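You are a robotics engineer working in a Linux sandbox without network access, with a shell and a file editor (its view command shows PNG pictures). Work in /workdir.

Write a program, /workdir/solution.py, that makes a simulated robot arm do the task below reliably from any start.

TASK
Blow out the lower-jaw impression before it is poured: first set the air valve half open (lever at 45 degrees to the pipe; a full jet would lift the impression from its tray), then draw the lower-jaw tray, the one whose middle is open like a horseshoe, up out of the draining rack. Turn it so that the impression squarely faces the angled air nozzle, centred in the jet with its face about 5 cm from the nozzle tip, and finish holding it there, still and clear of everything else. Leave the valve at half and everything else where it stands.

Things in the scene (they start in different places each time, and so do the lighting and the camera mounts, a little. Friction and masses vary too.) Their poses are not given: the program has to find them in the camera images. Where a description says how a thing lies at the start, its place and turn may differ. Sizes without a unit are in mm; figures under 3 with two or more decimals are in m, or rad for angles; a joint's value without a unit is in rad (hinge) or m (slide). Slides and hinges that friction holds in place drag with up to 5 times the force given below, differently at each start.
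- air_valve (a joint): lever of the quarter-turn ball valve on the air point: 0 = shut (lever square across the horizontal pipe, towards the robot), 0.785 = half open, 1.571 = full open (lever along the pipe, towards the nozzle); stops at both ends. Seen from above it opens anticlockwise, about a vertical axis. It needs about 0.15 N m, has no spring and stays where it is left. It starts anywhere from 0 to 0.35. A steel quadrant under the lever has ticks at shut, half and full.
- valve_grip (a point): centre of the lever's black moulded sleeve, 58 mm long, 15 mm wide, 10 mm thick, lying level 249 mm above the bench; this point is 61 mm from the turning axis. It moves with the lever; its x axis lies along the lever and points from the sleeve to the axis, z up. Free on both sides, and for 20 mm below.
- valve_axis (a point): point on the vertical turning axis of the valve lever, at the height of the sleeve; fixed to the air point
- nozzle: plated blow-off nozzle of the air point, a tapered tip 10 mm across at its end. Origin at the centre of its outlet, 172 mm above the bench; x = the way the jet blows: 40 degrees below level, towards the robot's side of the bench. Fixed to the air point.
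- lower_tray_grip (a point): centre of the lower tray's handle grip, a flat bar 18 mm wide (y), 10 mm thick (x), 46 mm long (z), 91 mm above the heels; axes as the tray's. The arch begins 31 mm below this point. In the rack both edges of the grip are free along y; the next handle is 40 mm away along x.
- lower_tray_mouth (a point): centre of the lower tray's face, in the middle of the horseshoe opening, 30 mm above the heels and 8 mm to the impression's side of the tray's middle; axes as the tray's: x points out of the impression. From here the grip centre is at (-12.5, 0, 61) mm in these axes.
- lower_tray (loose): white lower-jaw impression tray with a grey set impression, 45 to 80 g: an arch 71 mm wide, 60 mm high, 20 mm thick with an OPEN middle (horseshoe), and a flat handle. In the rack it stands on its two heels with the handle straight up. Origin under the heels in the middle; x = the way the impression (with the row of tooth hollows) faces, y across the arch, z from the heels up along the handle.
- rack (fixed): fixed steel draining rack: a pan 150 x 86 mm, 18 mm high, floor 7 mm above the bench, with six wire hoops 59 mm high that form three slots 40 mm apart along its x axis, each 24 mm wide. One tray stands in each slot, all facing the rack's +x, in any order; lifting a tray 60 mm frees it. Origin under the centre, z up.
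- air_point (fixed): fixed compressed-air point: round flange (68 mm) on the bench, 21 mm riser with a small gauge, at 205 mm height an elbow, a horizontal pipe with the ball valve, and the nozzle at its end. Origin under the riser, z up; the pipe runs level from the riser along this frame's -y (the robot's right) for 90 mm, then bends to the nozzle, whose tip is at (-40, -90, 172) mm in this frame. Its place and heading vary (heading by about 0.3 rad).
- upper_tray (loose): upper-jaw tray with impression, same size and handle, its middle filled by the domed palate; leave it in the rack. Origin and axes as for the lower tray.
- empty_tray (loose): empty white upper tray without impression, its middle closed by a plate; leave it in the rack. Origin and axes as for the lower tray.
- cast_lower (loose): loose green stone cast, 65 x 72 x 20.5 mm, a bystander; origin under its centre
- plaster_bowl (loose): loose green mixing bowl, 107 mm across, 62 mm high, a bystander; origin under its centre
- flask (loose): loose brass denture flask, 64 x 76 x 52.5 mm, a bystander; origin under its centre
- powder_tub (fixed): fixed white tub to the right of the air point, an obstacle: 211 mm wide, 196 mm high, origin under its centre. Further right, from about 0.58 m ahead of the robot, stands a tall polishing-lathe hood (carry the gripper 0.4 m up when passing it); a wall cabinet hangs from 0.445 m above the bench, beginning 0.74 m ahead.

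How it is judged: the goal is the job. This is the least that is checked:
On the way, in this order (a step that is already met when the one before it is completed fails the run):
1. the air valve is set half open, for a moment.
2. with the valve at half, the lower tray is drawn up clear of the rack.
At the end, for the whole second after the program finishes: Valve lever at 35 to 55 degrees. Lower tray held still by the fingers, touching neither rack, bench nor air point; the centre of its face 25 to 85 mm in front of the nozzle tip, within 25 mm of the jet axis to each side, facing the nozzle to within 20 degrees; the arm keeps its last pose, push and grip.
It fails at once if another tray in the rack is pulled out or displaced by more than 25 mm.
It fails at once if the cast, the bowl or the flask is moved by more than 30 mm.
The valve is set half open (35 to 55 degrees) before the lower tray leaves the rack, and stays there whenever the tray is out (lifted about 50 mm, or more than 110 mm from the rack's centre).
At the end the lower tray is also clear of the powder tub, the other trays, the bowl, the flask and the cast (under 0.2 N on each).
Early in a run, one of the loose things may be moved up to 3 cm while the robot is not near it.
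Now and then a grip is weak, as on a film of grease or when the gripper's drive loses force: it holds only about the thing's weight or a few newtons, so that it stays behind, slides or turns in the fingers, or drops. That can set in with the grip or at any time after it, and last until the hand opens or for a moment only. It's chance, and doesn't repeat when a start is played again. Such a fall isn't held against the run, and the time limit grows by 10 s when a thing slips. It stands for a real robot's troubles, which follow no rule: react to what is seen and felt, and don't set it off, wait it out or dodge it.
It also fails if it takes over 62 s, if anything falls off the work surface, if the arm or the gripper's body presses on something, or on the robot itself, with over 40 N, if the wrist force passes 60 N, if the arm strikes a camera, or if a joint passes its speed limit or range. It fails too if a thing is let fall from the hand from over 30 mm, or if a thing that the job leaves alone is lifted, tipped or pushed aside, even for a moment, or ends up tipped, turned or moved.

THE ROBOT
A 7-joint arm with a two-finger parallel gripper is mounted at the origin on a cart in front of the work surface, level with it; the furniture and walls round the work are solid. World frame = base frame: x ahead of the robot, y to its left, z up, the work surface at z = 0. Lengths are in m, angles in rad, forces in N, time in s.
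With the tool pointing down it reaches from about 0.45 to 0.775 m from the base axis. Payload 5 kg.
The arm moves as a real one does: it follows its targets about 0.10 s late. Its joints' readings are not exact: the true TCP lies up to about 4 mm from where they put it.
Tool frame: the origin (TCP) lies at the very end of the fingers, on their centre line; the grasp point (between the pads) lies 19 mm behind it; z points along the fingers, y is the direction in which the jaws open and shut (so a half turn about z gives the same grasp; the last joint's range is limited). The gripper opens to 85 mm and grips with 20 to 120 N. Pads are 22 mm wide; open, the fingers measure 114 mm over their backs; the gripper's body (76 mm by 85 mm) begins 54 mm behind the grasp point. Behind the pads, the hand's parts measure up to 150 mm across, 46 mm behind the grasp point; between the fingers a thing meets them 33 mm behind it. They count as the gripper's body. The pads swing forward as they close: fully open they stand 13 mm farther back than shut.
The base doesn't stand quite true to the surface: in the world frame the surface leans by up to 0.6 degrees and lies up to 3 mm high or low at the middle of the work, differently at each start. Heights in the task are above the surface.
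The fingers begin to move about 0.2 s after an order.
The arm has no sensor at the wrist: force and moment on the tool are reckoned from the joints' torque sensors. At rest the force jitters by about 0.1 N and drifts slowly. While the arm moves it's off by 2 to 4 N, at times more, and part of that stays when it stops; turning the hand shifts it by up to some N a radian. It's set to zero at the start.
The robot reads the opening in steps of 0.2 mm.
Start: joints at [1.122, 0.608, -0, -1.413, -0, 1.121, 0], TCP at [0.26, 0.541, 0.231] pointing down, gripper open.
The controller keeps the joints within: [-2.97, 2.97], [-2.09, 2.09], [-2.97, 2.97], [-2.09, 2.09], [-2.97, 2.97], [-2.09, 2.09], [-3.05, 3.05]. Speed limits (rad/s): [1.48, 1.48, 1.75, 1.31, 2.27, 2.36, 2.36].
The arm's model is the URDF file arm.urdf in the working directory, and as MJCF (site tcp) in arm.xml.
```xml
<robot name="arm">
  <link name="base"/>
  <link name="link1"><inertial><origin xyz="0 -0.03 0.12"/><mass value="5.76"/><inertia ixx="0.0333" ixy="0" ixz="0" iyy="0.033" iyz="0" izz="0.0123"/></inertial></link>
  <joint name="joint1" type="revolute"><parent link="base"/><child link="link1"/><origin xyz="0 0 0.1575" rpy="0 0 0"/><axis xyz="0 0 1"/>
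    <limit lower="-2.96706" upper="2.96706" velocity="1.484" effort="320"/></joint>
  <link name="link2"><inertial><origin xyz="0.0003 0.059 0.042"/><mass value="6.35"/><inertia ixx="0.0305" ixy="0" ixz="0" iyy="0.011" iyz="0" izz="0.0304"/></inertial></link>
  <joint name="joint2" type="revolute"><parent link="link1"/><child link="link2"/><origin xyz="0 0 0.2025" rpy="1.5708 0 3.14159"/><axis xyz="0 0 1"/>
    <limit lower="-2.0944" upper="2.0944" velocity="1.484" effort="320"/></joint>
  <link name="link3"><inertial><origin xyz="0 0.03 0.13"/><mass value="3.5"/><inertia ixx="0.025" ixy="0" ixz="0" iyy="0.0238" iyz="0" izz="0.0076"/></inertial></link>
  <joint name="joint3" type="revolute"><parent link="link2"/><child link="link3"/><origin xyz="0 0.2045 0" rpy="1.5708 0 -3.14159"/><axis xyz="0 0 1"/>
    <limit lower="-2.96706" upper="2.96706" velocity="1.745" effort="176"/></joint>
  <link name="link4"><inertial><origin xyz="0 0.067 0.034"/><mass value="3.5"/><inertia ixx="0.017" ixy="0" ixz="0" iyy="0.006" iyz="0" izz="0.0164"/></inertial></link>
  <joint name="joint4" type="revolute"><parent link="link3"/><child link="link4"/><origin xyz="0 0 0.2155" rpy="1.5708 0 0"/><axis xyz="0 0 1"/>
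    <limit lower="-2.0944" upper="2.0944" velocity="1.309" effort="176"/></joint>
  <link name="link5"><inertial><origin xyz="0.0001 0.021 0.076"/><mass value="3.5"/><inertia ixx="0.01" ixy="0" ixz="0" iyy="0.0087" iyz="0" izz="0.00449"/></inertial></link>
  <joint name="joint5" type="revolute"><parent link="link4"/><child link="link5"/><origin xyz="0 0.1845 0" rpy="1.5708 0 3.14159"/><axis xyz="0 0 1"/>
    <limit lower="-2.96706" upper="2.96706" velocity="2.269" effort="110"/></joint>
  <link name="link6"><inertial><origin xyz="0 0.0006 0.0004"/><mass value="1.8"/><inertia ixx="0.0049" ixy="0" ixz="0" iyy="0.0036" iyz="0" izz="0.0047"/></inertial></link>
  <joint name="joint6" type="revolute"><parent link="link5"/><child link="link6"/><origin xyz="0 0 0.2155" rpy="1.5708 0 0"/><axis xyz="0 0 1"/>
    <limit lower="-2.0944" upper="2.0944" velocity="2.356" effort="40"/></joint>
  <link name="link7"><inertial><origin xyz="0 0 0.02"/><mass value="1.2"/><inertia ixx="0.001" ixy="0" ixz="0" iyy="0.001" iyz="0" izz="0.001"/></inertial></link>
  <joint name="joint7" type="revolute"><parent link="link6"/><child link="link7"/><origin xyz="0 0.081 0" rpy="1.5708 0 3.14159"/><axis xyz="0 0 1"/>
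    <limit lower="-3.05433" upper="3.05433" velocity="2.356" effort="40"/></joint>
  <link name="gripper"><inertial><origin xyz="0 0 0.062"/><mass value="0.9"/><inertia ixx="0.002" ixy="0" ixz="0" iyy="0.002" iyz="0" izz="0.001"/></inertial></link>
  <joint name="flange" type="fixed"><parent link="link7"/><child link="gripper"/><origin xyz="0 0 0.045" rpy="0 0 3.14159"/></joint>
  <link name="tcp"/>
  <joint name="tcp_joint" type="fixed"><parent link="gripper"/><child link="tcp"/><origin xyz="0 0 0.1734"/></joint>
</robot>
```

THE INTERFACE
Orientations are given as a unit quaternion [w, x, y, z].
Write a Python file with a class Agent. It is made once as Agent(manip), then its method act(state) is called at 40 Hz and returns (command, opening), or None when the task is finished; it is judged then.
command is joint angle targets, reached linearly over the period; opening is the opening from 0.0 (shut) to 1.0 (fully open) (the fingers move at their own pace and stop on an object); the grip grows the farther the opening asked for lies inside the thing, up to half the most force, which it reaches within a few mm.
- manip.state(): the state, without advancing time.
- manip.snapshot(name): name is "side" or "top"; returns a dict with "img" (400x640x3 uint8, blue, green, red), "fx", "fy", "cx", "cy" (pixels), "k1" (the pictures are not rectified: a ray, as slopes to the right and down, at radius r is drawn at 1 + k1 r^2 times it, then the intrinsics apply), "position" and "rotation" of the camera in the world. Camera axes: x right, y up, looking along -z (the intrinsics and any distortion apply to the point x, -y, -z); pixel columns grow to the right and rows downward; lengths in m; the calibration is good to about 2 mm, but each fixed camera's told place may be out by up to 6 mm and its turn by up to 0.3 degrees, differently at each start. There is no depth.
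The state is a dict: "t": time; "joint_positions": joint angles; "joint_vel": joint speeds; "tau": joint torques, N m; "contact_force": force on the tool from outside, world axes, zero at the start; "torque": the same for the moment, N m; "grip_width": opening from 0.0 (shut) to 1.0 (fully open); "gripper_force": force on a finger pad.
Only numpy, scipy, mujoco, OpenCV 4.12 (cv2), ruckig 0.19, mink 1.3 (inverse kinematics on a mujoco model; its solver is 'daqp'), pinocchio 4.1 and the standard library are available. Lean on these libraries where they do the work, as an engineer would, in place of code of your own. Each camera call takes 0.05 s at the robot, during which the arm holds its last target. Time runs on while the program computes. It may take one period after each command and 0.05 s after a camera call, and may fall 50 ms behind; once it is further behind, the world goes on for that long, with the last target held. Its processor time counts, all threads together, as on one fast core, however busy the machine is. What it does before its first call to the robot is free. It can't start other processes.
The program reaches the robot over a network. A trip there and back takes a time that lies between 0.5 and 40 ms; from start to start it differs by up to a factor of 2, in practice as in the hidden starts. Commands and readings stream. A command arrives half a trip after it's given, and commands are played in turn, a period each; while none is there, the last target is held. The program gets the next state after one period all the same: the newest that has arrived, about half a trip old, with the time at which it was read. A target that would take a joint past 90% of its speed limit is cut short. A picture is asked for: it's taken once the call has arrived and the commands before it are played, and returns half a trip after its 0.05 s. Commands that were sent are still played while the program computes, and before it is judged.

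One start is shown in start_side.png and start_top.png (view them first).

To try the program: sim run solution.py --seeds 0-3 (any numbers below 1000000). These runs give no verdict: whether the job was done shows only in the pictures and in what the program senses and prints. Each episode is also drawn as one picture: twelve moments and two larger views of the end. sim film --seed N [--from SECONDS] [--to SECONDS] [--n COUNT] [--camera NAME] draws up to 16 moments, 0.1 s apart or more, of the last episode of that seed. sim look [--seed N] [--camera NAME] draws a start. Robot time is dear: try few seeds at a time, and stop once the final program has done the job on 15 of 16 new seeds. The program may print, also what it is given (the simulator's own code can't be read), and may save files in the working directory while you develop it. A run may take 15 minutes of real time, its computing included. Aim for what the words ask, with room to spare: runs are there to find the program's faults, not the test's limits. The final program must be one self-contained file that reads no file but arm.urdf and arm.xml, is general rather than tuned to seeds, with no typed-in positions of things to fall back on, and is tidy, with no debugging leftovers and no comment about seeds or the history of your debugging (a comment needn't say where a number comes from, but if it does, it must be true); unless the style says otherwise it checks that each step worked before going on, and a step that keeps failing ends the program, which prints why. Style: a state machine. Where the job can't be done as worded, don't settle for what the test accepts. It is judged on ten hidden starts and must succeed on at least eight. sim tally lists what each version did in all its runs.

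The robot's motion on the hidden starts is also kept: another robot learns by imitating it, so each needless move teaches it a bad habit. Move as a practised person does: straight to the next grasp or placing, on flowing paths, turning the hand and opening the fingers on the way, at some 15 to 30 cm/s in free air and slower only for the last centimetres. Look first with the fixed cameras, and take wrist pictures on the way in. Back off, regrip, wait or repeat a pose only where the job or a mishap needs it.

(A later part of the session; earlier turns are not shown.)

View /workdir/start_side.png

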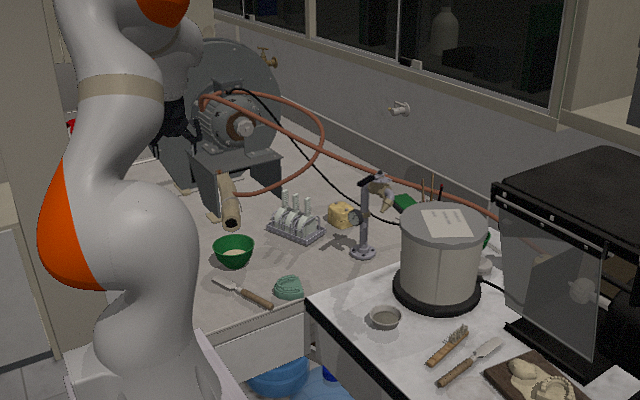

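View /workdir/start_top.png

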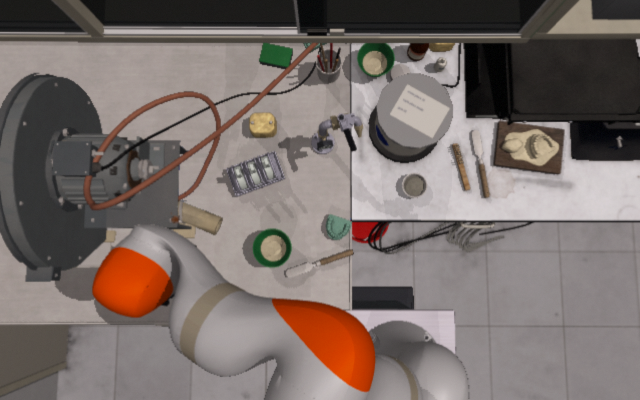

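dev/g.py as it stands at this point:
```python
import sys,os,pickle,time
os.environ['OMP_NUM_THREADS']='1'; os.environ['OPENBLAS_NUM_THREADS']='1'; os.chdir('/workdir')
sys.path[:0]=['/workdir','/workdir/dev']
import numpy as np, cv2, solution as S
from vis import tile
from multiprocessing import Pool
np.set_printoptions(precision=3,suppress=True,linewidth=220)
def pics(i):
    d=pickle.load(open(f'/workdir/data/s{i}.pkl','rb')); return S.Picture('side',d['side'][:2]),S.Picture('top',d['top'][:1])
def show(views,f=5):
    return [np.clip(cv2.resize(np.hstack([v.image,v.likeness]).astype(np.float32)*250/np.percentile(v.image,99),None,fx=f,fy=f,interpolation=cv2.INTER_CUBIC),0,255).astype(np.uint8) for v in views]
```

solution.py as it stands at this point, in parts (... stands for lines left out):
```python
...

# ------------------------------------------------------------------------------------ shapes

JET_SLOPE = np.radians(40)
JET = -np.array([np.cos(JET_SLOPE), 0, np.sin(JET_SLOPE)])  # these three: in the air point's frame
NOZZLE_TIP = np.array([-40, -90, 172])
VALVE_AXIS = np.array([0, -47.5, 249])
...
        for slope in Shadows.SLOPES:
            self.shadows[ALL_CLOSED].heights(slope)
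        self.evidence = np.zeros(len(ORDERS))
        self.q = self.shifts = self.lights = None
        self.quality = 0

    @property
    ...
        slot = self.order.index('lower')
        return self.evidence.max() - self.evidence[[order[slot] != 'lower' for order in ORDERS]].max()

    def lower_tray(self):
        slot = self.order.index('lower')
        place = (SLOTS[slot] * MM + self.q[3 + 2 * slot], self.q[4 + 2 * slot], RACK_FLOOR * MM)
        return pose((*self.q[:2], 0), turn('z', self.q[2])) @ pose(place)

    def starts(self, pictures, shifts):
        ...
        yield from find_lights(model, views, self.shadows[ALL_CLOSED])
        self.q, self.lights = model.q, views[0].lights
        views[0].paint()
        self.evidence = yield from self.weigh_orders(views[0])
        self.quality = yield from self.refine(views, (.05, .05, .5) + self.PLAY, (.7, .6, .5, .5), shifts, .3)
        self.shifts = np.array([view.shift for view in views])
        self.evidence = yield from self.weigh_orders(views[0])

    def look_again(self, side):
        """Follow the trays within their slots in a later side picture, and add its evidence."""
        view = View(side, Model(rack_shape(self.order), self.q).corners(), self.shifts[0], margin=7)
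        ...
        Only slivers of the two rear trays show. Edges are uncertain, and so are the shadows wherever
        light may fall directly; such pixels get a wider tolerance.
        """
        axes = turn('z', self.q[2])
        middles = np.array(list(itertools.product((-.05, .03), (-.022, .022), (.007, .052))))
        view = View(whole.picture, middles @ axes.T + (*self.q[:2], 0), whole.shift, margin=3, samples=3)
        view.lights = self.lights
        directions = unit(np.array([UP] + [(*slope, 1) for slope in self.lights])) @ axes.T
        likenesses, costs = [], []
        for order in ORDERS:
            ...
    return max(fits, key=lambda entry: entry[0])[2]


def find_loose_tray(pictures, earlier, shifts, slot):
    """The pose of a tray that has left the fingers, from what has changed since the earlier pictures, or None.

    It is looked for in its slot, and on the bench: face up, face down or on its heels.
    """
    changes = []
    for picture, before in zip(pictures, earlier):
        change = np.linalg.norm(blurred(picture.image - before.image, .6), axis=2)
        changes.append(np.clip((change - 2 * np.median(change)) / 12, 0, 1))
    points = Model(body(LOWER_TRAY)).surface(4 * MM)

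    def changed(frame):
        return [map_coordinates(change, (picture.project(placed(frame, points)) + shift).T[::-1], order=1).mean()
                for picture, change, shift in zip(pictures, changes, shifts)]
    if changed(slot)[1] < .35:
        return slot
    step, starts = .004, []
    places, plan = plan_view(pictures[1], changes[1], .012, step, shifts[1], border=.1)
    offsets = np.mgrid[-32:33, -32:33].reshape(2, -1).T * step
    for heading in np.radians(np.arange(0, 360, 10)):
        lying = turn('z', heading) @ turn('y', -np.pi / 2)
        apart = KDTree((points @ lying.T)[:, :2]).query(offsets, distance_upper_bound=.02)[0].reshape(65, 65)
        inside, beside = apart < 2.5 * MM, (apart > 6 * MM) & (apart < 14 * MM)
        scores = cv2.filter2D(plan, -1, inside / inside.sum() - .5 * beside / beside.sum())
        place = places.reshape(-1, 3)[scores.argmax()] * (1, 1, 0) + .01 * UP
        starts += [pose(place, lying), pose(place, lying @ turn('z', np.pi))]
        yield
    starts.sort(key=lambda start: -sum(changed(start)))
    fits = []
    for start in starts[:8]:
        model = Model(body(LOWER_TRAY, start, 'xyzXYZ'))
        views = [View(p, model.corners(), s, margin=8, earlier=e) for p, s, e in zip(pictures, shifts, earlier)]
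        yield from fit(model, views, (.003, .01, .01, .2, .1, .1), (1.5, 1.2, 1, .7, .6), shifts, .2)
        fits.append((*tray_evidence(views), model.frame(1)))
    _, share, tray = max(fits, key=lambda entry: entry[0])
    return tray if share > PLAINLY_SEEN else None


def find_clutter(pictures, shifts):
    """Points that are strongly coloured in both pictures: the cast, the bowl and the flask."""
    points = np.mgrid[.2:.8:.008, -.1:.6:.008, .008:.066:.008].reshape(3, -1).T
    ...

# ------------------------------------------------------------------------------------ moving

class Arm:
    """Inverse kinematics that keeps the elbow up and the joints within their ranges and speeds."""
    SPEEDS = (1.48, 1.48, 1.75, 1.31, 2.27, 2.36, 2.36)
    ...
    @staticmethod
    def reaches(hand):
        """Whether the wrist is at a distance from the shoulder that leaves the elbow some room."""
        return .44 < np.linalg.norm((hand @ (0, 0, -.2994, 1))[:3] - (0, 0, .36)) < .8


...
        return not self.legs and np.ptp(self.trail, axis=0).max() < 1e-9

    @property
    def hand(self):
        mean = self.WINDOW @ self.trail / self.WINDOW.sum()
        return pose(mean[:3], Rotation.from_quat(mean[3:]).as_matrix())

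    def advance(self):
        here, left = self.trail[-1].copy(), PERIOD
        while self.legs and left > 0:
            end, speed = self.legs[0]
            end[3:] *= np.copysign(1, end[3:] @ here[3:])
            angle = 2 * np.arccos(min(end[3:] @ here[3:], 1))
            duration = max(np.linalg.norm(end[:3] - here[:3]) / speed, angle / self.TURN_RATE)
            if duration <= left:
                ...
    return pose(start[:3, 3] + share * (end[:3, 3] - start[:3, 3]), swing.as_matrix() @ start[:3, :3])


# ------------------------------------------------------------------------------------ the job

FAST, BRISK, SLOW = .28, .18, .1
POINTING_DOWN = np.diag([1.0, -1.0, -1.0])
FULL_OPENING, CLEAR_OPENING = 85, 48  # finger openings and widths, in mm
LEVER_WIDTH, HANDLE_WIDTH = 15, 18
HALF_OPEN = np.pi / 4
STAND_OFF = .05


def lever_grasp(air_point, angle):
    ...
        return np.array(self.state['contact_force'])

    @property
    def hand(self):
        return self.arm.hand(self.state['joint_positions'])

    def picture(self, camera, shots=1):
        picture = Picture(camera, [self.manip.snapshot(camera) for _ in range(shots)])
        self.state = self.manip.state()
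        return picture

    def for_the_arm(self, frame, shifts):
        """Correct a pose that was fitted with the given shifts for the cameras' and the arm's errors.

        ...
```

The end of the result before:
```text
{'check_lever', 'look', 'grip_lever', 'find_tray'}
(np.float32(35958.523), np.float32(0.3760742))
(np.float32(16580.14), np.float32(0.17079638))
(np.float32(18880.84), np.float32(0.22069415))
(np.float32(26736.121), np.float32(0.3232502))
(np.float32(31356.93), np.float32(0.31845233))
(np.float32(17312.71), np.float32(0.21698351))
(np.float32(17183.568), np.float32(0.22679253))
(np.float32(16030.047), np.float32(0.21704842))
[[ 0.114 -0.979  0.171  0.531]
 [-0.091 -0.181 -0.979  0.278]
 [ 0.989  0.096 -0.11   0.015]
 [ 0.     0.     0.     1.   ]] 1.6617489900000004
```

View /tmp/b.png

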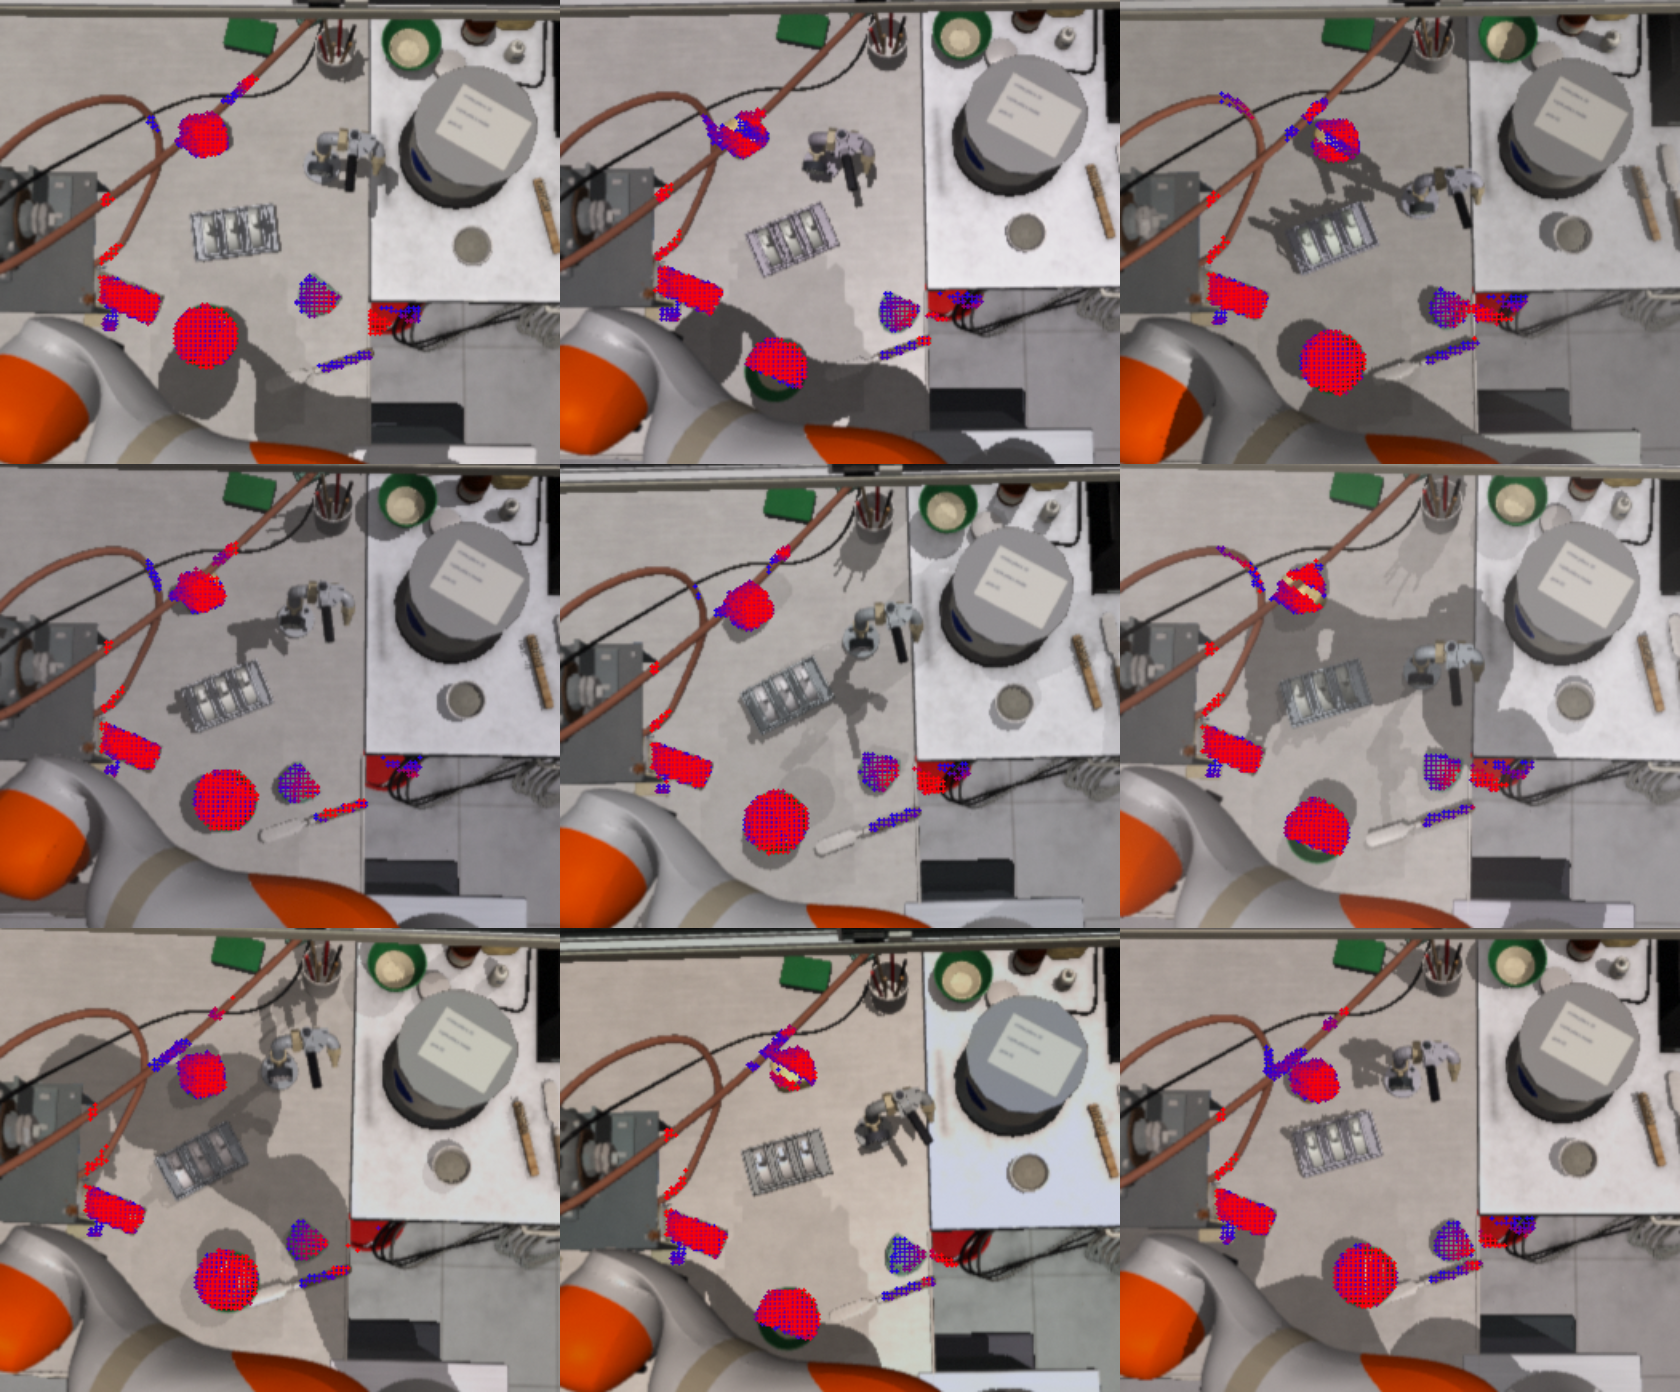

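```bash
cd /workdir && export OMP_NUM_THREADS=1 && cat > dev/v18.py <<'E'
from g import *
log,shots,keep=pickle.load(open(sys.argv[1],'rb')); pic=lambda n,c:S.Picture(c,[x[3] for x in shots if x[:2]==(n,c)][-2:])
R=S.Rack.__new__(S.Rack); R.__dict__.update(keep['rack']); te=S.tray_evidence; V=[]
def tev(v): r=te(v); print(r); V.append((r[0],v)); return r
S.tray_evidence=tev; t=time.process_time()
print(S.finish(S.find_loose_tray([pic('find_tray',c) for c in('side','top')],[pic('look',c) for c in('side','top')],R.shifts,R.lower_tray())),time.process_time()-t)
V.sort(key=lambda a:-a[0]); cv2.imwrite('/tmp/b.png',tile(show(V[0][1]+V[1][1],7),2))
E
python dev/v18.py data/run_224083_30376.pkl
```

View /tmp/b.png

```text
(np.float32(35958.523), np.float32(0.3760742))
(np.float32(16580.14), np.float32(0.17079638))
(np.float32(18880.84), np.float32(0.22069415))
(np.float32(26736.121), np.float32(0.3232502))
(np.float32(31356.93), np.float32(0.31845233))
(np.float32(17312.71), np.float32(0.21698351))
(np.float32(17183.568), np.float32(0.22679253))
(np.float32(16030.047), np.float32(0.21704842))
[[ 0.114 -0.979  0.171  0.531]
 [-0.091 -0.181 -0.979  0.278]
 [ 0.989  0.096 -0.11   0.015]
 [ 0.     0.     0.     1.   ]] 1.5884576210000003
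```

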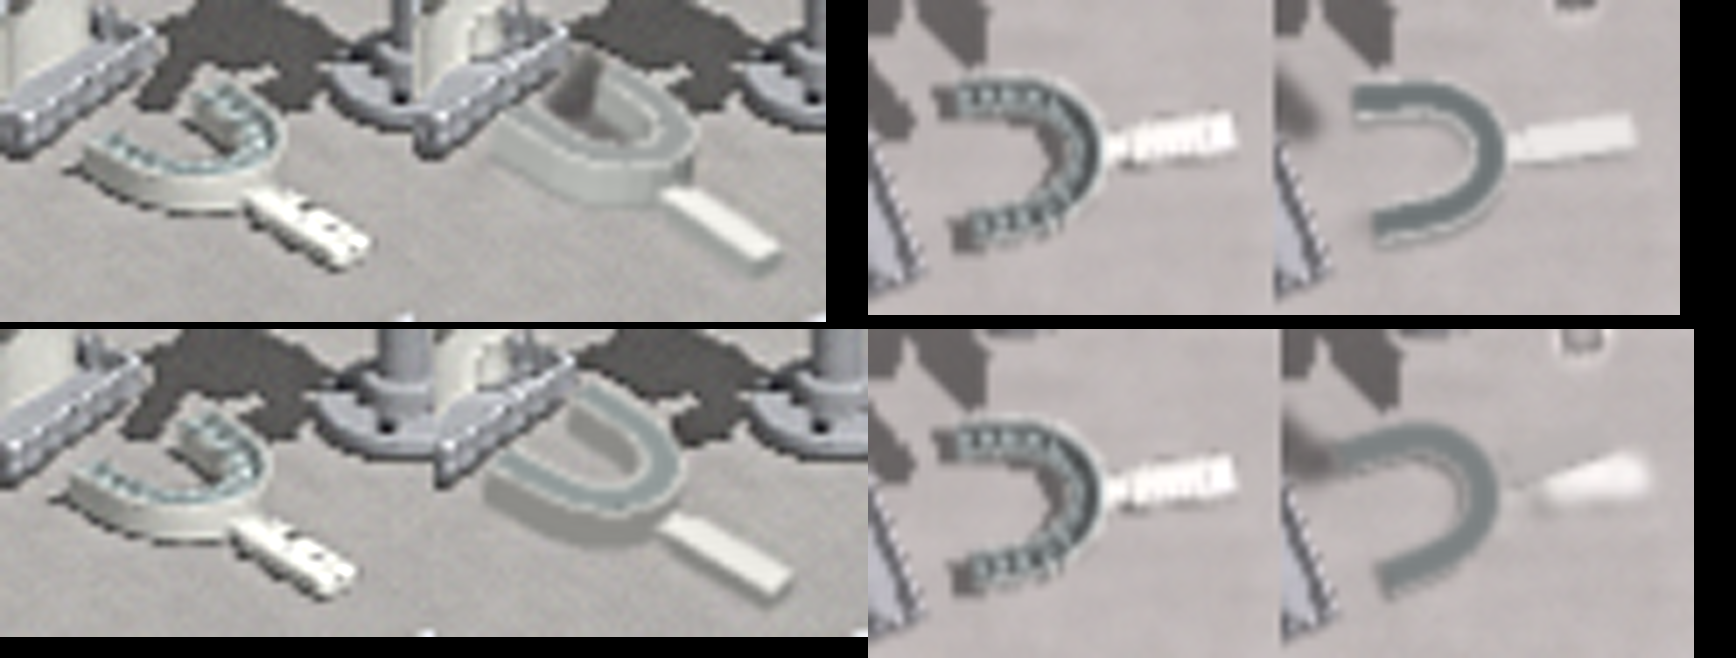

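```bash
cd /workdir && export OMP_NUM_THREADS=1 && python - <<'E'
s=open('solution.py').read()
def rep(a,b,new):
    global s
    i=s.index(a); j=s.index(b,i) if b else len(s); s=s[:i]+new+s[j:]
def sub(a,b):
    global s
    assert s.count(a)==1,a; s=s.replace(a,b)
rep("def find_loose_tray(","def find_clutter(",'''def find_loose_tray(pictures, earlier, shifts, slot):
    """The pose of a tray that has left the fingers, from what has changed since the earlier pictures, or None.

    It is looked for in its slot, and on the bench: face up, face down or on its heels.
    """
    changes = []
    for picture, before in zip(pictures, earlier):
        change = np.linalg.norm(blurred(picture.image - before.image, .6), axis=2)
        changes.append(np.clip((change - 2 * np.median(change)) / 12, 0, 1))
    points = Model(body(LOWER_TRAY)).surface(4 * MM)

    def changed(frame):
        return [map_coordinates(change, (picture.project(placed(frame, points)) + shift).T[::-1], order=1).mean()
                for picture, change, shift in zip(pictures, changes, shifts)]
    if changed(slot)[1] < .35:
        return slot
    step, fits = .004, []
    places, plan = plan_view(pictures[1], changes[1], .015, step, shifts[1], border=.1)
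    offsets = np.mgrid[-32:33, -32:33].transpose(1, 2, 0) * step
    for pitch, height in ((-np.pi / 2, .01), (np.pi / 2, .01), (0, 0)):
        resting, starts = pose(height * UP, turn('y', pitch)), []
        outline = KDTree(placed(resting, points)[:, :2])
        for heading in np.radians(np.arange(0, 360, 10)):
            apart = outline.query(offsets @ turn('z', heading)[:2, :2], distance_upper_bound=.02)[0]
            inside, beside = apart < 2.5 * MM, (apart > 6 * MM) & (apart < 14 * MM)
            scores = cv2.filter2D(plan, -1, inside / inside.sum() - .5 * beside / beside.sum())
            start = pose(places.reshape(-1, 3)[scores.argmax()] * (1, 1, 0), turn('z', heading))
            starts.append((scores.max() + changed(start @ resting)[0], start))
            yield
        for _, start in sorted(starts, key=lambda entry: -entry[0])[:3]:
            model = Model(body(body(LOWER_TRAY, resting), start, 'xyZ'))
            views = [View(p, model.corners(), s, margin=8, earlier=e) for p, s, e in zip(pictures, shifts, earlier)]
            yield from fit(model, views, (.01, .01, .2), (1.5, 1.2, 1, .7, .6), shifts, .4)
            fits.append((*tray_evidence(views), model.frame(2)))
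    _, share, tray = max(fits, key=lambda entry: entry[0])
    return tray if share > LEAST_QUALITY else None


''')
sub("        self.q = self.shifts = self.lights = None\n","        self.q = self.shifts = self.lights = self.brightest = None\n")
sub("        self.shifts = np.array([view.shift for view in views])\n        self.evidence = yield from self.weigh_orders(views[0])\n",
"        self.evidence = yield from self.weigh_orders(views[0])\n        self.brightest = self.lights[np.argmax(views[0].lamps[3:] @ LUMA)]\n        self.shifts = np.array([view.shift for view in views])\n")
sub("""    def lower_tray(self):""","""    @property
    def frame(self):
        return pose((*self.q[:2], 0), turn('z', self.q[2]))

    def lower_tray(self):""")
sub("        return pose((*self.q[:2], 0), turn('z', self.q[2])) @ pose(place)","        return self.frame @ pose(place)")
sub("""        axes = turn('z', self.q[2])
        middles = np.array(list(itertools.product((-.05, .03), (-.022, .022), (.007, .052))))
        view = View(whole.picture, middles @ axes.T + (*self.q[:2], 0), whole.shift, margin=3, samples=3)
""","""        middles = placed(self.frame, list(itertools.product((-.05, .03), (-.022, .022), (.007, .052))))
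        view = View(whole.picture, middles, whole.shift, margin=3, samples=3)
""")
sub("for slope in self.lights])) @ axes.T","for slope in self.lights])) @ self.frame[:3, :3].T")
sub("        return .44 < np.linalg.norm((hand @ (0, 0, -.2994, 1))[:3] - (0, 0, .36)) < .8","        return .44 < np.linalg.norm(placed(hand, WRIST) - SHOULDER) < .8")
sub("class Arm:","SHOULDER = np.array([0, 0, .36])\nWRIST = np.array([0, 0, -.2994])  # in the tool frame\n\n\nclass Arm:")
rep("# ------------------------------------------------------------------------------------ the job",None,'''class Obstacles:
    """Points on the things that stand about, and how far the hand and a held tray are from them."""
    # Balls that cover them: x, y, z and radius. The first two are the fingertips.
    HAND = MM * np.array([(0, side * y, z, radius) for y, z, radius in
                          ((24, -10, 12), (26, -32, 12), (32, -55, 18), (48, -85, 18)) for side in (1, -1)]
                         + [(0, 0, z, radius) for z, radius in
                            ((-85, 28), (-135, 42), (-170, 44), (-215, 56), (-260, 68), (-300, 82))])
    TRAY = MM * np.array([(0, side * y, z, 12) for y, z in ((26, 12), (25, 30), (12, 48)) for side in (1, -1)])
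    CABINET = .74

    def __init__(self):
        shapes = (Model(air_point_shape(), (0, 0, 0, HALF_OPEN)), Model(rack_shape(ALL_CLOSED)),
                  Model(body(rod('white', (0, 0, 0), (0, 0, 196), TUB_RADIUS / MM))))
        self.shapes = [shape.surface(4 * MM) for shape in shapes]
        self.tree = None

    def arrange(self, frames, clutter):
        """frames: of the air point, the rack and the tub."""
        self.tree = KDTree(np.vstack([*map(placed, frames, self.shapes), clutter]))

    def gap(self, hand, in_hand=None):
        centres, radii = self.HAND[:, :3], self.HAND[:, 3]
        if in_hand is not None:
            centres, radii = np.vstack([centres, placed(in_hand, self.TRAY[:, :3])]), np.r_[radii, self.TRAY[:, 3]]
        centres = placed(hand, centres)
        distances = np.minimum(self.tree.query(centres, distance_upper_bound=.1)[0], self.CABINET - centres[:, 0])
        distances[2:] = np.minimum(distances[2:], centres[2:, 2])
        return (distances - radii).min()


# ------------------------------------------------------------------------------------ the job

FAST, BRISK, SLOW, GENTLE, CREEP = .28, .18, .1, .06, .015
POINTING_DOWN = np.diag([1.0, -1.0, -1.0])
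HALF_TURN = pose(rotation=turn('z', np.pi))
FULL_OPENING, CLEAR_OPENING = 85, 48  # finger openings and widths, in mm
LEVER_WIDTH, HANDLE_WIDTH = 15, 18
STAND_OFF = .05
LIFT = .15


def lever_grasp(air_point, angle):
    """The hand on the sleeve; it leans back a little, which keeps the wrist clear of the wall cabinet."""
    lever = air_point @ pose(VALVE_AXIS * MM, turn('z', angle))
    return lever @ pose((-.066, 0, -.014), turn('y', -.14) @ POINTING_DOWN)


def handle_grasp(lean=0):
    """The hand on the handle, in the tray's frame."""
    return pose(TRAY_GRIP * MM, turn('y', lean)) @ pose((0, 0, -.016), POINTING_DOWN)


def in_jet(air_point, roll, tilt=JET_SLOPE):
    """The tray facing the nozzle, its handle rolled from upright towards the robot's left."""
    facing = turn('y', -tilt) @ turn('x', -roll)
    return air_point @ pose(NOZZLE_TIP * MM + STAND_OFF * JET, facing) @ pose(-TRAY_MOUTH * MM)


class Failure(Exception):
    """A step has failed too often, or cannot be done."""


class Agent:
    """A state machine. Each state is a generator that yields once a period and returns the next state.

    look > reach_lever > grip_lever > turn_lever > check_lever > reach_rack > reach_handle > grip_handle
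    > draw_tray > present_tray > check_tray. The other states are for when a check fails.
    """
    TRIES = 4
    THINKING_TIME = .016  # per period, for the computations that run while the arm moves
    SAFE_LEAD = 45

    def __init__(self, manip):
        self.manip = manip
        self.arm, self.rack, self.obstacles = Arm(), Rack(), Obstacles()
        self.jobs = deque()
        self.setbacks = Counter()
        self.first_pictures = self.air_joints = self.air_shifts = self.lever = self.tub = None
        self.hand_shift = None  # of the side picture, once the hand has been seen in it
        self.grasp = self.in_hand = None  # the hand's pose on the handle, and the tray's in the hand
        self.resting_force = None
        self.state = manip.state()
        self.q = np.array(self.state['joint_positions'])
        self.home = self.arm.hand(self.q)
        self.path = Path(self.home)
        self.opening = FULL_OPENING
        self.machine = self.run()

    def act(self, state):
        began = time.process_time()
        self.state = state
        if next(self.machine, 'finished') == 'finished':
            return None
        self.path.advance()
        self.q = self.arm.step(self.q, self.path.hand)
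        while self.jobs and time.process_time() - began < self.THINKING_TIME:
            if next(self.jobs[0], 'finished') == 'finished':
                self.jobs.popleft()
        return self.q, self.opening / FULL_OPENING

    def run(self):
        state = self.look
        try:
            while state:
                state = yield from state()
            print('Done: the valve is half open and the lower tray is held in the jet.')
        except Failure as failure:
            print(f'Stopped: {failure}.')

    def setback(self, reason, state):
        """Go on with the given state, unless this has gone wrong too often."""
        self.setbacks[reason] += 1
        if self.setbacks[reason] >= self.TRIES:
            raise Failure(f'{reason}, {self.TRIES} times')
        print(f'At {self.state["t"]:.1f} s: {reason}.')
        return state

    # ---- senses

    @property
    def width(self):
        return self.state['grip_width'] * FULL_OPENING

    @property
    def force(self):
        return np.array(self.state['contact_force'])

    @property
    def hand(self):
        return self.arm.hand(self.state['joint_positions'])

    @property
    def firm(self):
        return self.state['gripper_force'] > 20

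    def holds(self, width=HANDLE_WIDTH):
        """Whether the fingers are on a thing of that width; the pads yield a little."""
        return abs(self.width - width + .7) < 2.5

    def picture(self, camera, shots=1):
        picture = Picture(camera, [self.manip.snapshot(camera) for _ in range(shots)])
        self.state = self.manip.state()
        return picture

    def correction(self, place, shifts):
        """What to add to a place that was fitted with the given shifts, for the cameras' and the arm's errors.

        The hand's own shift in the side picture tells most; along that camera's line of sight the top
        picture and the height of the bench decide.
        """
        side, top = (picture.pixels_per_metre(place).T for picture in self.first_pictures)
        known, spread = (0, (1.7, 1.7)) if self.hand_shift is None else (self.hand_shift, (.3, .6))
        spreads = np.r_[spread, 1.7, 1.7, 2.5 * MM]
        seen = np.r_[shifts[0] - known, shifts[1], 0]
        return np.linalg.lstsq(np.vstack([side, top, UP]) / spreads[:, None], seen / spreads)[0]

    @property
    def air_correction(self):
        return self.correction(np.r_[self.air_joints[:2], 0], self.air_shifts)

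    @property
    def rack_correction(self):
        return self.correction(self.rack.frame[:3, 3], self.rack.shifts)

    @property
    def air_point(self):
        return pose(np.r_[self.air_joints[:2], 0] + self.air_correction, turn('z', self.air_joints[2]))

    def locate_tub(self):
        place = yield from find_tub(self.first_pictures[1], self.air_shifts[1])
        self.tub = np.r_[place, 0] + self.air_correction

    def map_obstacles(self, pictures):
        self.obstacles.arrange((self.air_point, moved(self.rack.frame, self.rack_correction), pose(self.tub)),
                               find_clutter(pictures, self.rack.shifts) + self.rack_correction)

    # ---- planning

    def jet_place(self, in_hand):
        """The tray's roll and pose in the jet.

        With the handle upright the wrist would come too near the shoulder. Where the tub crowds the
        lower heel, the tray keeps a few mm to the left.
        """
        air_point, to_hand = self.air_point, np.linalg.inv(in_hand)
        for roll in np.radians(np.arange(45, 70, 3)):
            if self.arm.reaches(in_jet(air_point, roll) @ to_hand):
                break
        heel = placed(in_jet(air_point, roll), (0, -.0355, 0))
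        crowding = TUB_RADIUS + .008 - np.linalg.norm((heel - self.tub)[:2])
        return roll, in_jet(air_point @ pose((0, np.clip(crowding, 0, .01), 0)), roll)

    def way_to_jet(self, start, in_hand):
        """The tray stays high, and is mostly turned but only half tilted, until it has passed the riser."""
        air_point, to_hand = self.air_point, np.linalg.inv(in_hand)
        roll, tray = self.jet_place(in_hand)
        facing = air_point[:3, :3].T @ (start @ in_hand)[:3, 0]
        unturned = pose(rotation=turn('z', .2 * np.arctan2(facing[1], facing[0])))
        via, goal = in_jet(air_point, .75 * roll, JET_SLOPE / 2) @ unturned @ to_hand, tray @ to_hand
        via[:3, 3] = *(goal[:3, 3] + air_point[:3, :3] @ (-.018, .04, 0))[:2], start[2, 3]
        return [(via, FAST), (goal, BRISK)]

    def draw_and_present(self, grasp, in_hand):
        lifted = moved(grasp, LIFT * UP)
        return [(lifted, FAST), *self.way_to_jet(lifted, in_hand)], in_hand

    def rehearse(self, *phases):
        """Whether the arm can follow these (legs, tray in the hand or None) and keep clear of things."""
        q, path = self.q, Path(self.path.hand)
        for legs, in_hand in phases:
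            path.go(*legs)
            widest = -np.inf
            while not path.still:
                path.advance()
                q = self.arm.step(q, path.hand)
                hand = self.arm.hand(q)
                gap = self.obstacles.gap(hand, in_hand)
                widest = max(widest, gap)
                if gap < min(widest - 2 * MM, 5 * MM) or np.abs((hand - path.hand) * (.1, .1, .1, 1)).max() > .008:
                    return False
        return True

    def route(self, goal, in_hand=None, then=()):
        """The legs of the lowest arc to the goal from which the later phases can be done too, or None."""
        start = self.path.hand
        for height, share in ((0, .3), (.2, .25), (.3, .15), (.3, 0), (.38, 0)):
            vias = between(start, goal, share), between(start, goal, 1 - share)
            for via, least in zip(vias, (start[2, 3], goal[2, 3])):
                via[2, 3] = max(height, least + .03)
            legs = [(vias[0], FAST), (vias[1], FAST), (goal, BRISK)]
            if self.rehearse((legs, in_hand)):
                return legs if not then or self.rehearse((legs, in_hand), *then) else None
        return None

    def suits(self, hand, in_hand=None, gap=.01):
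        """Whether a pose is within reach and clear of things, with the wrist between the tub and the rack."""
        return (self.arm.reaches(hand) and self.tub[1] - .05 < placed(hand, WRIST)[1] < self.rack.q[1] + .08
                and self.obstacles.gap(hand, in_hand) > gap)

    # ---- pieces of motion

    def wait(self, done, limit=15):
        """Let periods pass until done() or the time limit."""
        for _ in range(round(limit / PERIOD)):
            if done():
                return
            yield

    def move(self, *legs):
        """Returns as the last leg's end is near, with the hand still slowing down."""
        self.path.go(*legs)
        yield from self.wait(lambda: not self.path.legs)

    def settle(self):
        yield from self.wait(lambda: self.path.still and np.abs(self.state['joint_vel']).max() < .01, 1.5)

    def carry(self, *legs):
        """Follow the legs to a standstill, unless the tray is lost; returns whether it is still held."""
        self.path.go(*legs)
        yield from self.wait(lambda: self.path.still or not self.holds())
        return self.holds()

    def lower(self, goal, speed):
        """Go down to the goal, but stop just short of anything that is touched on the way."""
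        self.path.go((goal, speed))
        pushes = deque(maxlen=20)

        def touched():
            pushes.append(self.force[2])
            return pushes[-1] - np.median(pushes) > 5
        yield from self.wait(lambda: self.path.still or touched())
        if not self.path.still:
            self.path.halt(moved(self.hand, 1 * MM * UP))

    def comply(self, axes, threshold):
        """Give way to the force along the given axes (rows); returns what is left of it above the threshold."""
        force = axes @ (self.force - self.resting_force)
        excess = force - force.clip(-threshold, threshold)
        self.path.nudge(excess @ axes * .6 * MM * PERIOD)
        return np.linalg.norm(excess)

    def close_fingers(self, opening, axes, threshold):
        """Close on a thing while the hand comes to rest, giving way until the force on it has eased."""
        yield from self.wait(lambda: np.ptp(self.path.trail[:, :3], axis=0).max() < .015)
        self.opening, before = opening, self.width
        yield from self.wait(lambda: self.width < before - 8, .6)
        self.resting_force, widths = self.force, deque([np.inf], 3)

        def gripped():
            widths.append(self.width)
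            return self.comply(axes, threshold) < 2 and np.ptp(widths) < .3
        yield from self.wait(gripped, 1.5)

    def open_fingers(self):
        self.opening = CLEAR_OPENING
        yield from self.wait(lambda: self.width > CLEAR_OPENING - 1.5, 1.5)

    # ---- states

    def look(self):
        yield
        self.first_pictures = self.picture('side', 2), self.picture('top')
        quality, self.air_joints, self.air_shifts = finish(find_air_point(*self.first_pictures))
        if quality < LEAST_QUALITY or not -.15 < self.air_joints[3] < 1.7:
            return self.setback('the air point was not found', self.look)
        self.lever = self.air_joints[3]
        self.jobs += self.rack.find(self.first_pictures, self.air_shifts), self.locate_tub()
        return self.reach_lever

    def reach_lever(self):
        # Aiming a little to the open side keeps the closing fingers from jamming the lever against its stop.
        self.lever = max(self.lever, .09)
        grasp = lever_grasp(self.air_point, self.lever)
        far = np.linalg.norm(self.hand[:3, 3] - grasp[:3, 3]) > .06
        self.opening = CLEAR_OPENING
        yield from self.move(*[(grasp @ pose((-.025, 0, -.05)), FAST)] * int(far), (grasp, SLOW))
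        return self.grip_lever

    def grip_lever(self):
        yield from self.close_fingers(LEVER_WIDTH - 1.5, self.path.hand[:3, 1:2].T, 15)
        if not self.holds(LEVER_WIDTH):
            return self.setback('the fingers did not close on the lever', self.check_lever)
        if self.hand_shift is None:
            side = self.picture('side', 2)
            quality, shift = finish(find_hand(side, self.hand, self.width))
            if quality > LEAST_QUALITY:
                self.hand_shift = shift
            self.jobs.append(self.rack.look_again(side))
        return self.turn_lever

    def turn_lever(self):
        air_point = self.air_point
        arc = [lever_grasp(air_point, angle) for angle in np.linspace(self.lever, HALF_OPEN, 7)]
        # The turn starts where the hand is, and takes up the corrected place of the valve on the way.
        error = self.path.hand[:3, 3] - arc[0][:3, 3]
        across = arc[-1][:3, 1] * (arc[-1][:3, 1] @ error)
        self.path.go(*[(moved(hand, error - k / 6 * across), SLOW) for k, hand in enumerate(arc)])

        def turned():
            self.comply(self.path.hand[:3, :3:2].T, 3)
            return not self.path.legs
        yield from self.wait(turned)
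        yield from self.wait(lambda: np.ptp(self.path.trail[:, :3], axis=0).max() < 2 * MM)
        return self.check_lever

    def check_lever(self):
        yield from self.open_fingers()
        side = self.picture('side')
        seen_hand = moved(self.hand, -self.air_correction)
        self.lever = finish(find_lever(side, self.air_joints, self.air_shifts[0], seen_hand, self.width))
        if abs(self.lever - HALF_OPEN) > np.radians(5):
            return self.setback('the lever is not at half', self.reach_lever)
        self.path.go((self.path.hand @ pose((-.015, 0, -.045)), BRISK))
        return self.reach_rack

    def reach_rack(self):
        """The last computations may still be running; they are waited for only if the tray is in doubt."""
        yield from self.wait(lambda: self.tub is not None and (self.rack.lead > self.SAFE_LEAD or not self.jobs))
        if self.rack.quality < LEAST_QUALITY:
            raise Failure('the rack was not found')
        if self.rack.lead < self.SAFE_LEAD:
            return self.setback('the trays are hard to tell apart', self.shade_rack)
        yield from self.wait(lambda: not self.path.legs)
        start = self.path.end
        above = between(start, moved(self.rack.lower_tray(), self.rack_correction) @ handle_grasp(), .85)
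        above[2, 3] = start[2, 3] - .01
        yield from self.move((above, FAST))
        yield from self.wait(lambda: not self.jobs)
        return self.reach_handle

    def reach_handle(self):
        self.grasp = moved(self.rack.lower_tray(), self.rack_correction) @ handle_grasp()
        self.in_hand = np.linalg.inv(handle_grasp())
        yield from self.move((moved(self.grasp, .06 * UP), FAST), (moved(self.grasp, .025 * UP), BRISK),
                             (self.grasp, SLOW))
        return self.grip_handle

    def grip_handle(self):
        yield from self.close_fingers(HANDLE_WIDTH - 9, np.eye(3)[:2], 3)
        if not self.holds():
            return self.setback('the fingers did not close on the handle', self.find_tray)
        self.grasp = self.path.hand
        yield from self.wait(lambda: self.firm, .15)
        if not self.firm:
            return self.setback('the grip is weak', self.regrip_handle)
        return self.draw_tray

    def draw_tray(self):
        upright = (self.grasp @ self.in_hand)[2, 2] > .9
        self.path.go((moved(self.grasp, .035 * UP), .08), (moved(self.grasp, (LIFT if upright else .06) * UP), FAST))

        def drawn():
            if self.hand[2, 3] < self.grasp[2, 3] + .045:
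                self.comply(np.eye(3)[:2], 1.5)
            return not self.path.legs or not self.holds()
        yield from self.wait(drawn)
        if not self.holds():
            return self.setback('the tray stayed behind', self.regrip_handle)
        return self.present_tray if upright else self.stand_tray

    def present_tray(self):
        if not (yield from self.carry(*self.way_to_jet(self.path.end, self.in_hand))):
            return self.setback('the tray fell', self.find_tray)
        return self.check_tray

    def check_tray(self):
        yield from self.settle()
        pictures = self.picture('side'), self.picture('top')
        wanted, hand = self.jet_place(self.in_hand)[1], self.hand
        seen_hand = moved(hand, -self.air_correction)
        self.in_hand = np.linalg.inv(seen_hand) @ finish(find_held_tray(
            pictures, self.first_pictures, self.air_shifts, seen_hand, self.width, seen_hand @ self.in_hand))
        yield
        if not self.holds():
            return self.setback('the tray fell', self.find_tray)
        if not self.firm:
            return self.setback('the grip is weak', self.stand_tray)
        tray = hand @ self.in_hand
        off_centre = np.linalg.norm(placed(tray, TRAY_MOUTH * MM) - placed(wanted, TRAY_MOUTH * MM))
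        if off_centre > .01 or angle_between(tray, wanted) > np.radians(6):
            return self.setback('the tray has moved in the fingers', self.align_tray)
        return None

    # ---- states for mishaps

    def shade_rack(self):
        """A slanting light through the horseshoe can make it look closed, so look again in the wrist's shadow."""
        yield from self.settle()
        self.map_obstacles(self.first_pictures)
        side, middle = self.first_pictures[0], placed(self.rack.frame, .03 * UP)
        light = self.rack.frame[:3, :3] @ (*self.rack.brightest, 1)
        for height in np.arange(.55, .8, .05):
            hand = pose(middle + light * height, self.path.hand[:3, :3]) @ pose(-WRIST)
            out_of_view = side.project(hand[:3, 3])[1] < side.project(middle)[1] - 50
            if out_of_view and self.arm.reaches(hand) and (legs := self.route(hand)):
                yield from self.move(*legs)
                yield from self.settle()
                finish(self.rack.look_again(self.picture('side', 3)))
                break
        print(f'Taking the likeliest tray; it leads by {self.rack.lead:.0f}.')
        above = moved(self.rack.lower_tray(), self.rack_correction + .16 * UP) @ handle_grasp()
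        above[2, 3] = max(above[2, 3], .28)
        yield from self.move((above, FAST))
        return self.reach_handle

    def regrip_handle(self):
        self.path.go()
        yield from self.open_fingers()
        yield from self.lower(self.grasp, GENTLE)
        return self.grip_handle

    def align_tray(self):
        """Make up for the way the tray now sits in the fingers; if that is not to be had, grip it afresh."""
        self.map_obstacles(self.first_pictures)
        legs = [(self.jet_place(self.in_hand)[1] @ np.linalg.inv(self.in_hand), SLOW)]
        first_time = self.setbacks['the tray has moved in the fingers'] % 2
        slight = np.abs(self.in_hand[2, 2]) > np.cos(np.radians(20))
        if not (first_time and slight and self.rehearse((legs, self.in_hand))):
            return self.stand_tray
        if not (yield from self.carry(*legs)):
            return self.setback('the tray fell', self.find_tray)
        return self.check_tray

    def stand_tray(self):
        """Stand the tray on a free part of the bench, and swing the open hand upright round its handle."""
        yield from self.settle()
        if self.obstacles.tree is None:
            self.map_obstacles(self.first_pictures)
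        here, to_hand = self.path.hand, np.linalg.inv(self.in_hand)
        upright = min((handle_grasp(), handle_grasp() @ HALF_TURN), key=lambda grasp: angle_between(grasp, to_hand))
        spots = [pose((x, y, self.rack_correction[2]), turn('z', heading)) for x in np.arange(.47, .66, .03)
                 for y in np.arange(self.tub[1] + .09, self.rack.q[1], .03) for heading in np.arange(12) * np.pi / 6]
        spots = [spot for spot in spots
                 if self.suits(moved(spot, .012 * UP) @ to_hand, self.in_hand) and self.suits(spot @ upright)]
        spots.sort(key=lambda spot: np.linalg.norm((spot @ to_hand - here)[:3, 3])
                   + .15 * angle_between(spot @ to_hand, here))
        for spot in spots[:40]:
            then = ([(spot @ upright, SLOW)], None), self.draw_and_present(spot @ upright, np.linalg.inv(upright))
            if legs := self.route(moved(spot, .025 * UP) @ to_hand, self.in_hand, then):
                break
        else:
            raise Failure('there is no place to stand the tray on')
        if not (yield from self.carry(*legs, (moved(spot, .01 * UP) @ to_hand, GENTLE))):
            return self.setback('the tray fell', self.find_tray)
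        yield from self.lower(moved(spot, -.006 * UP) @ to_hand, CREEP)
        yield from self.open_fingers()
        self.in_hand = np.linalg.inv(upright)
        yield from self.move((spot @ upright, SLOW))
        yield from self.settle()
        return self.grip_handle

    def find_tray(self):
        """Go back to where the first pictures were taken, so that little but the tray has changed in new ones."""
        self.path.go()
        yield from self.open_fingers()
        yield from self.settle()
        self.map_obstacles(self.first_pictures)
        legs = self.route(self.home) or self.route(self.home @ HALF_TURN)
        if not legs:
            raise Failure('there is no free way back to look for the tray')
        yield from self.move(*legs)
        yield from self.settle()
        pictures, slot = (self.picture('side', 2), self.picture('top', 2)), self.rack.lower_tray()
        tray = finish(find_loose_tray(pictures, self.first_pictures, self.rack.shifts, slot))
        if tray is None:
            raise Failure('the tray is neither in its slot nor flat on the bench')
        if tray is slot:
            yield from self.move((moved(slot, .13 * UP) @ handle_grasp(), FAST))
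            return self.reach_handle
        self.map_obstacles(pictures)
        return (yield from self.reach_tray(moved(tray, self.rack_correction)))

    def reach_tray(self, tray):
        """Bring the fingers round the handle of a tray on the bench, as nearly in line with it as may be."""
        standing = tray[2, 2] > .9
        leans = [0] if standing else np.radians((45, 60, 75)) * np.sign(tray[2, 0])
        for lean, flip in itertools.product(leans, (pose(), HALF_TURN)):
            grasp = tray @ handle_grasp(lean) @ flip
            lowest_corner = grasp[2, 3] - .011 * abs(grasp[2, 0]) - self.rack_correction[2]
            grasp = moved(grasp, max(0, .002 - lowest_corner) * UP)
            then = [([(grasp, SLOW)], None)]
            then += [self.draw_and_present(grasp, np.linalg.inv(grasp) @ tray)] if standing else []
            if self.suits(grasp, gap=5 * MM) and (legs := self.route(moved(grasp, .05 * UP), None, then)):
                break
        else:
            raise Failure('the tray lies where the hand cannot get at its handle')
        yield from self.move(*legs, (moved(grasp, .008 * UP), SLOW))
        yield from self.settle()
        # The pads swing forward as they close, so the hand feels for the bench and then rises by that much.
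        yield from self.lower(moved(grasp, -.008 * UP), CREEP)
        yield from self.move((moved(self.path.hand, .003 * UP), GENTLE))
        self.in_hand = np.linalg.inv(self.path.end) @ tray
        return self.grip_handle
''')
sub("HALF_OPEN = np.pi / 4\n" if "HALF_OPEN = np.pi / 4\n" in s else "JET_SLOPE = np.radians(40)\n","HALF_OPEN = np.pi / 4\nJET_SLOPE = np.radians(40)\n")
sub('''    @property
    def hand(self):
        mean = self.WINDOW @ self.trail / self.WINDOW.sum()
        return pose(mean[:3], Rotation.from_quat(mean[3:]).as_matrix())
''','''    @property
    def hand(self):
        mean = self.WINDOW @ self.trail / self.WINDOW.sum()
        return pose(mean[:3], Rotation.from_quat(mean[3:]).as_matrix())

    @property
    def end(self):
        """Where the hand will come to rest if no legs remain."""
        return pose(self.trail[-1, :3], Rotation.from_quat(self.trail[-1, 3:]).as_matrix())
''')
open('solution.py','w').write(s)
E
python dev/v18.py data/run_224083_30376.pkl; wc -l solution.py; awk 'length>120' solution.py
```

View /tmp/b.png

```text
(np.float32(40511.12), np.float32(0.42571828))
(np.float32(28004.107), np.float32(0.32034516))
(np.float32(18900.688), np.float32(0.2290594))
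(np.float32(18698.734), np.float32(0.20039102))
(np.float32(19979.645), np.float32(0.2371161))
(np.float32(17054.486), np.float32(0.21174514))
(np.float32(-906.8301), np.float32(-0.016930683))
(np.float32(4010.7188), np.float32(0.07773))
(np.float32(909.7422), np.float32(0.016329844))
[[-0.    -0.991  0.136  0.532]
 [ 0.    -0.136 -0.991  0.277]
 [ 1.    -0.     0.     0.01 ]
 [ 0.     0.     0.     1.   ]] 4.052792149
1519 solution.py
```

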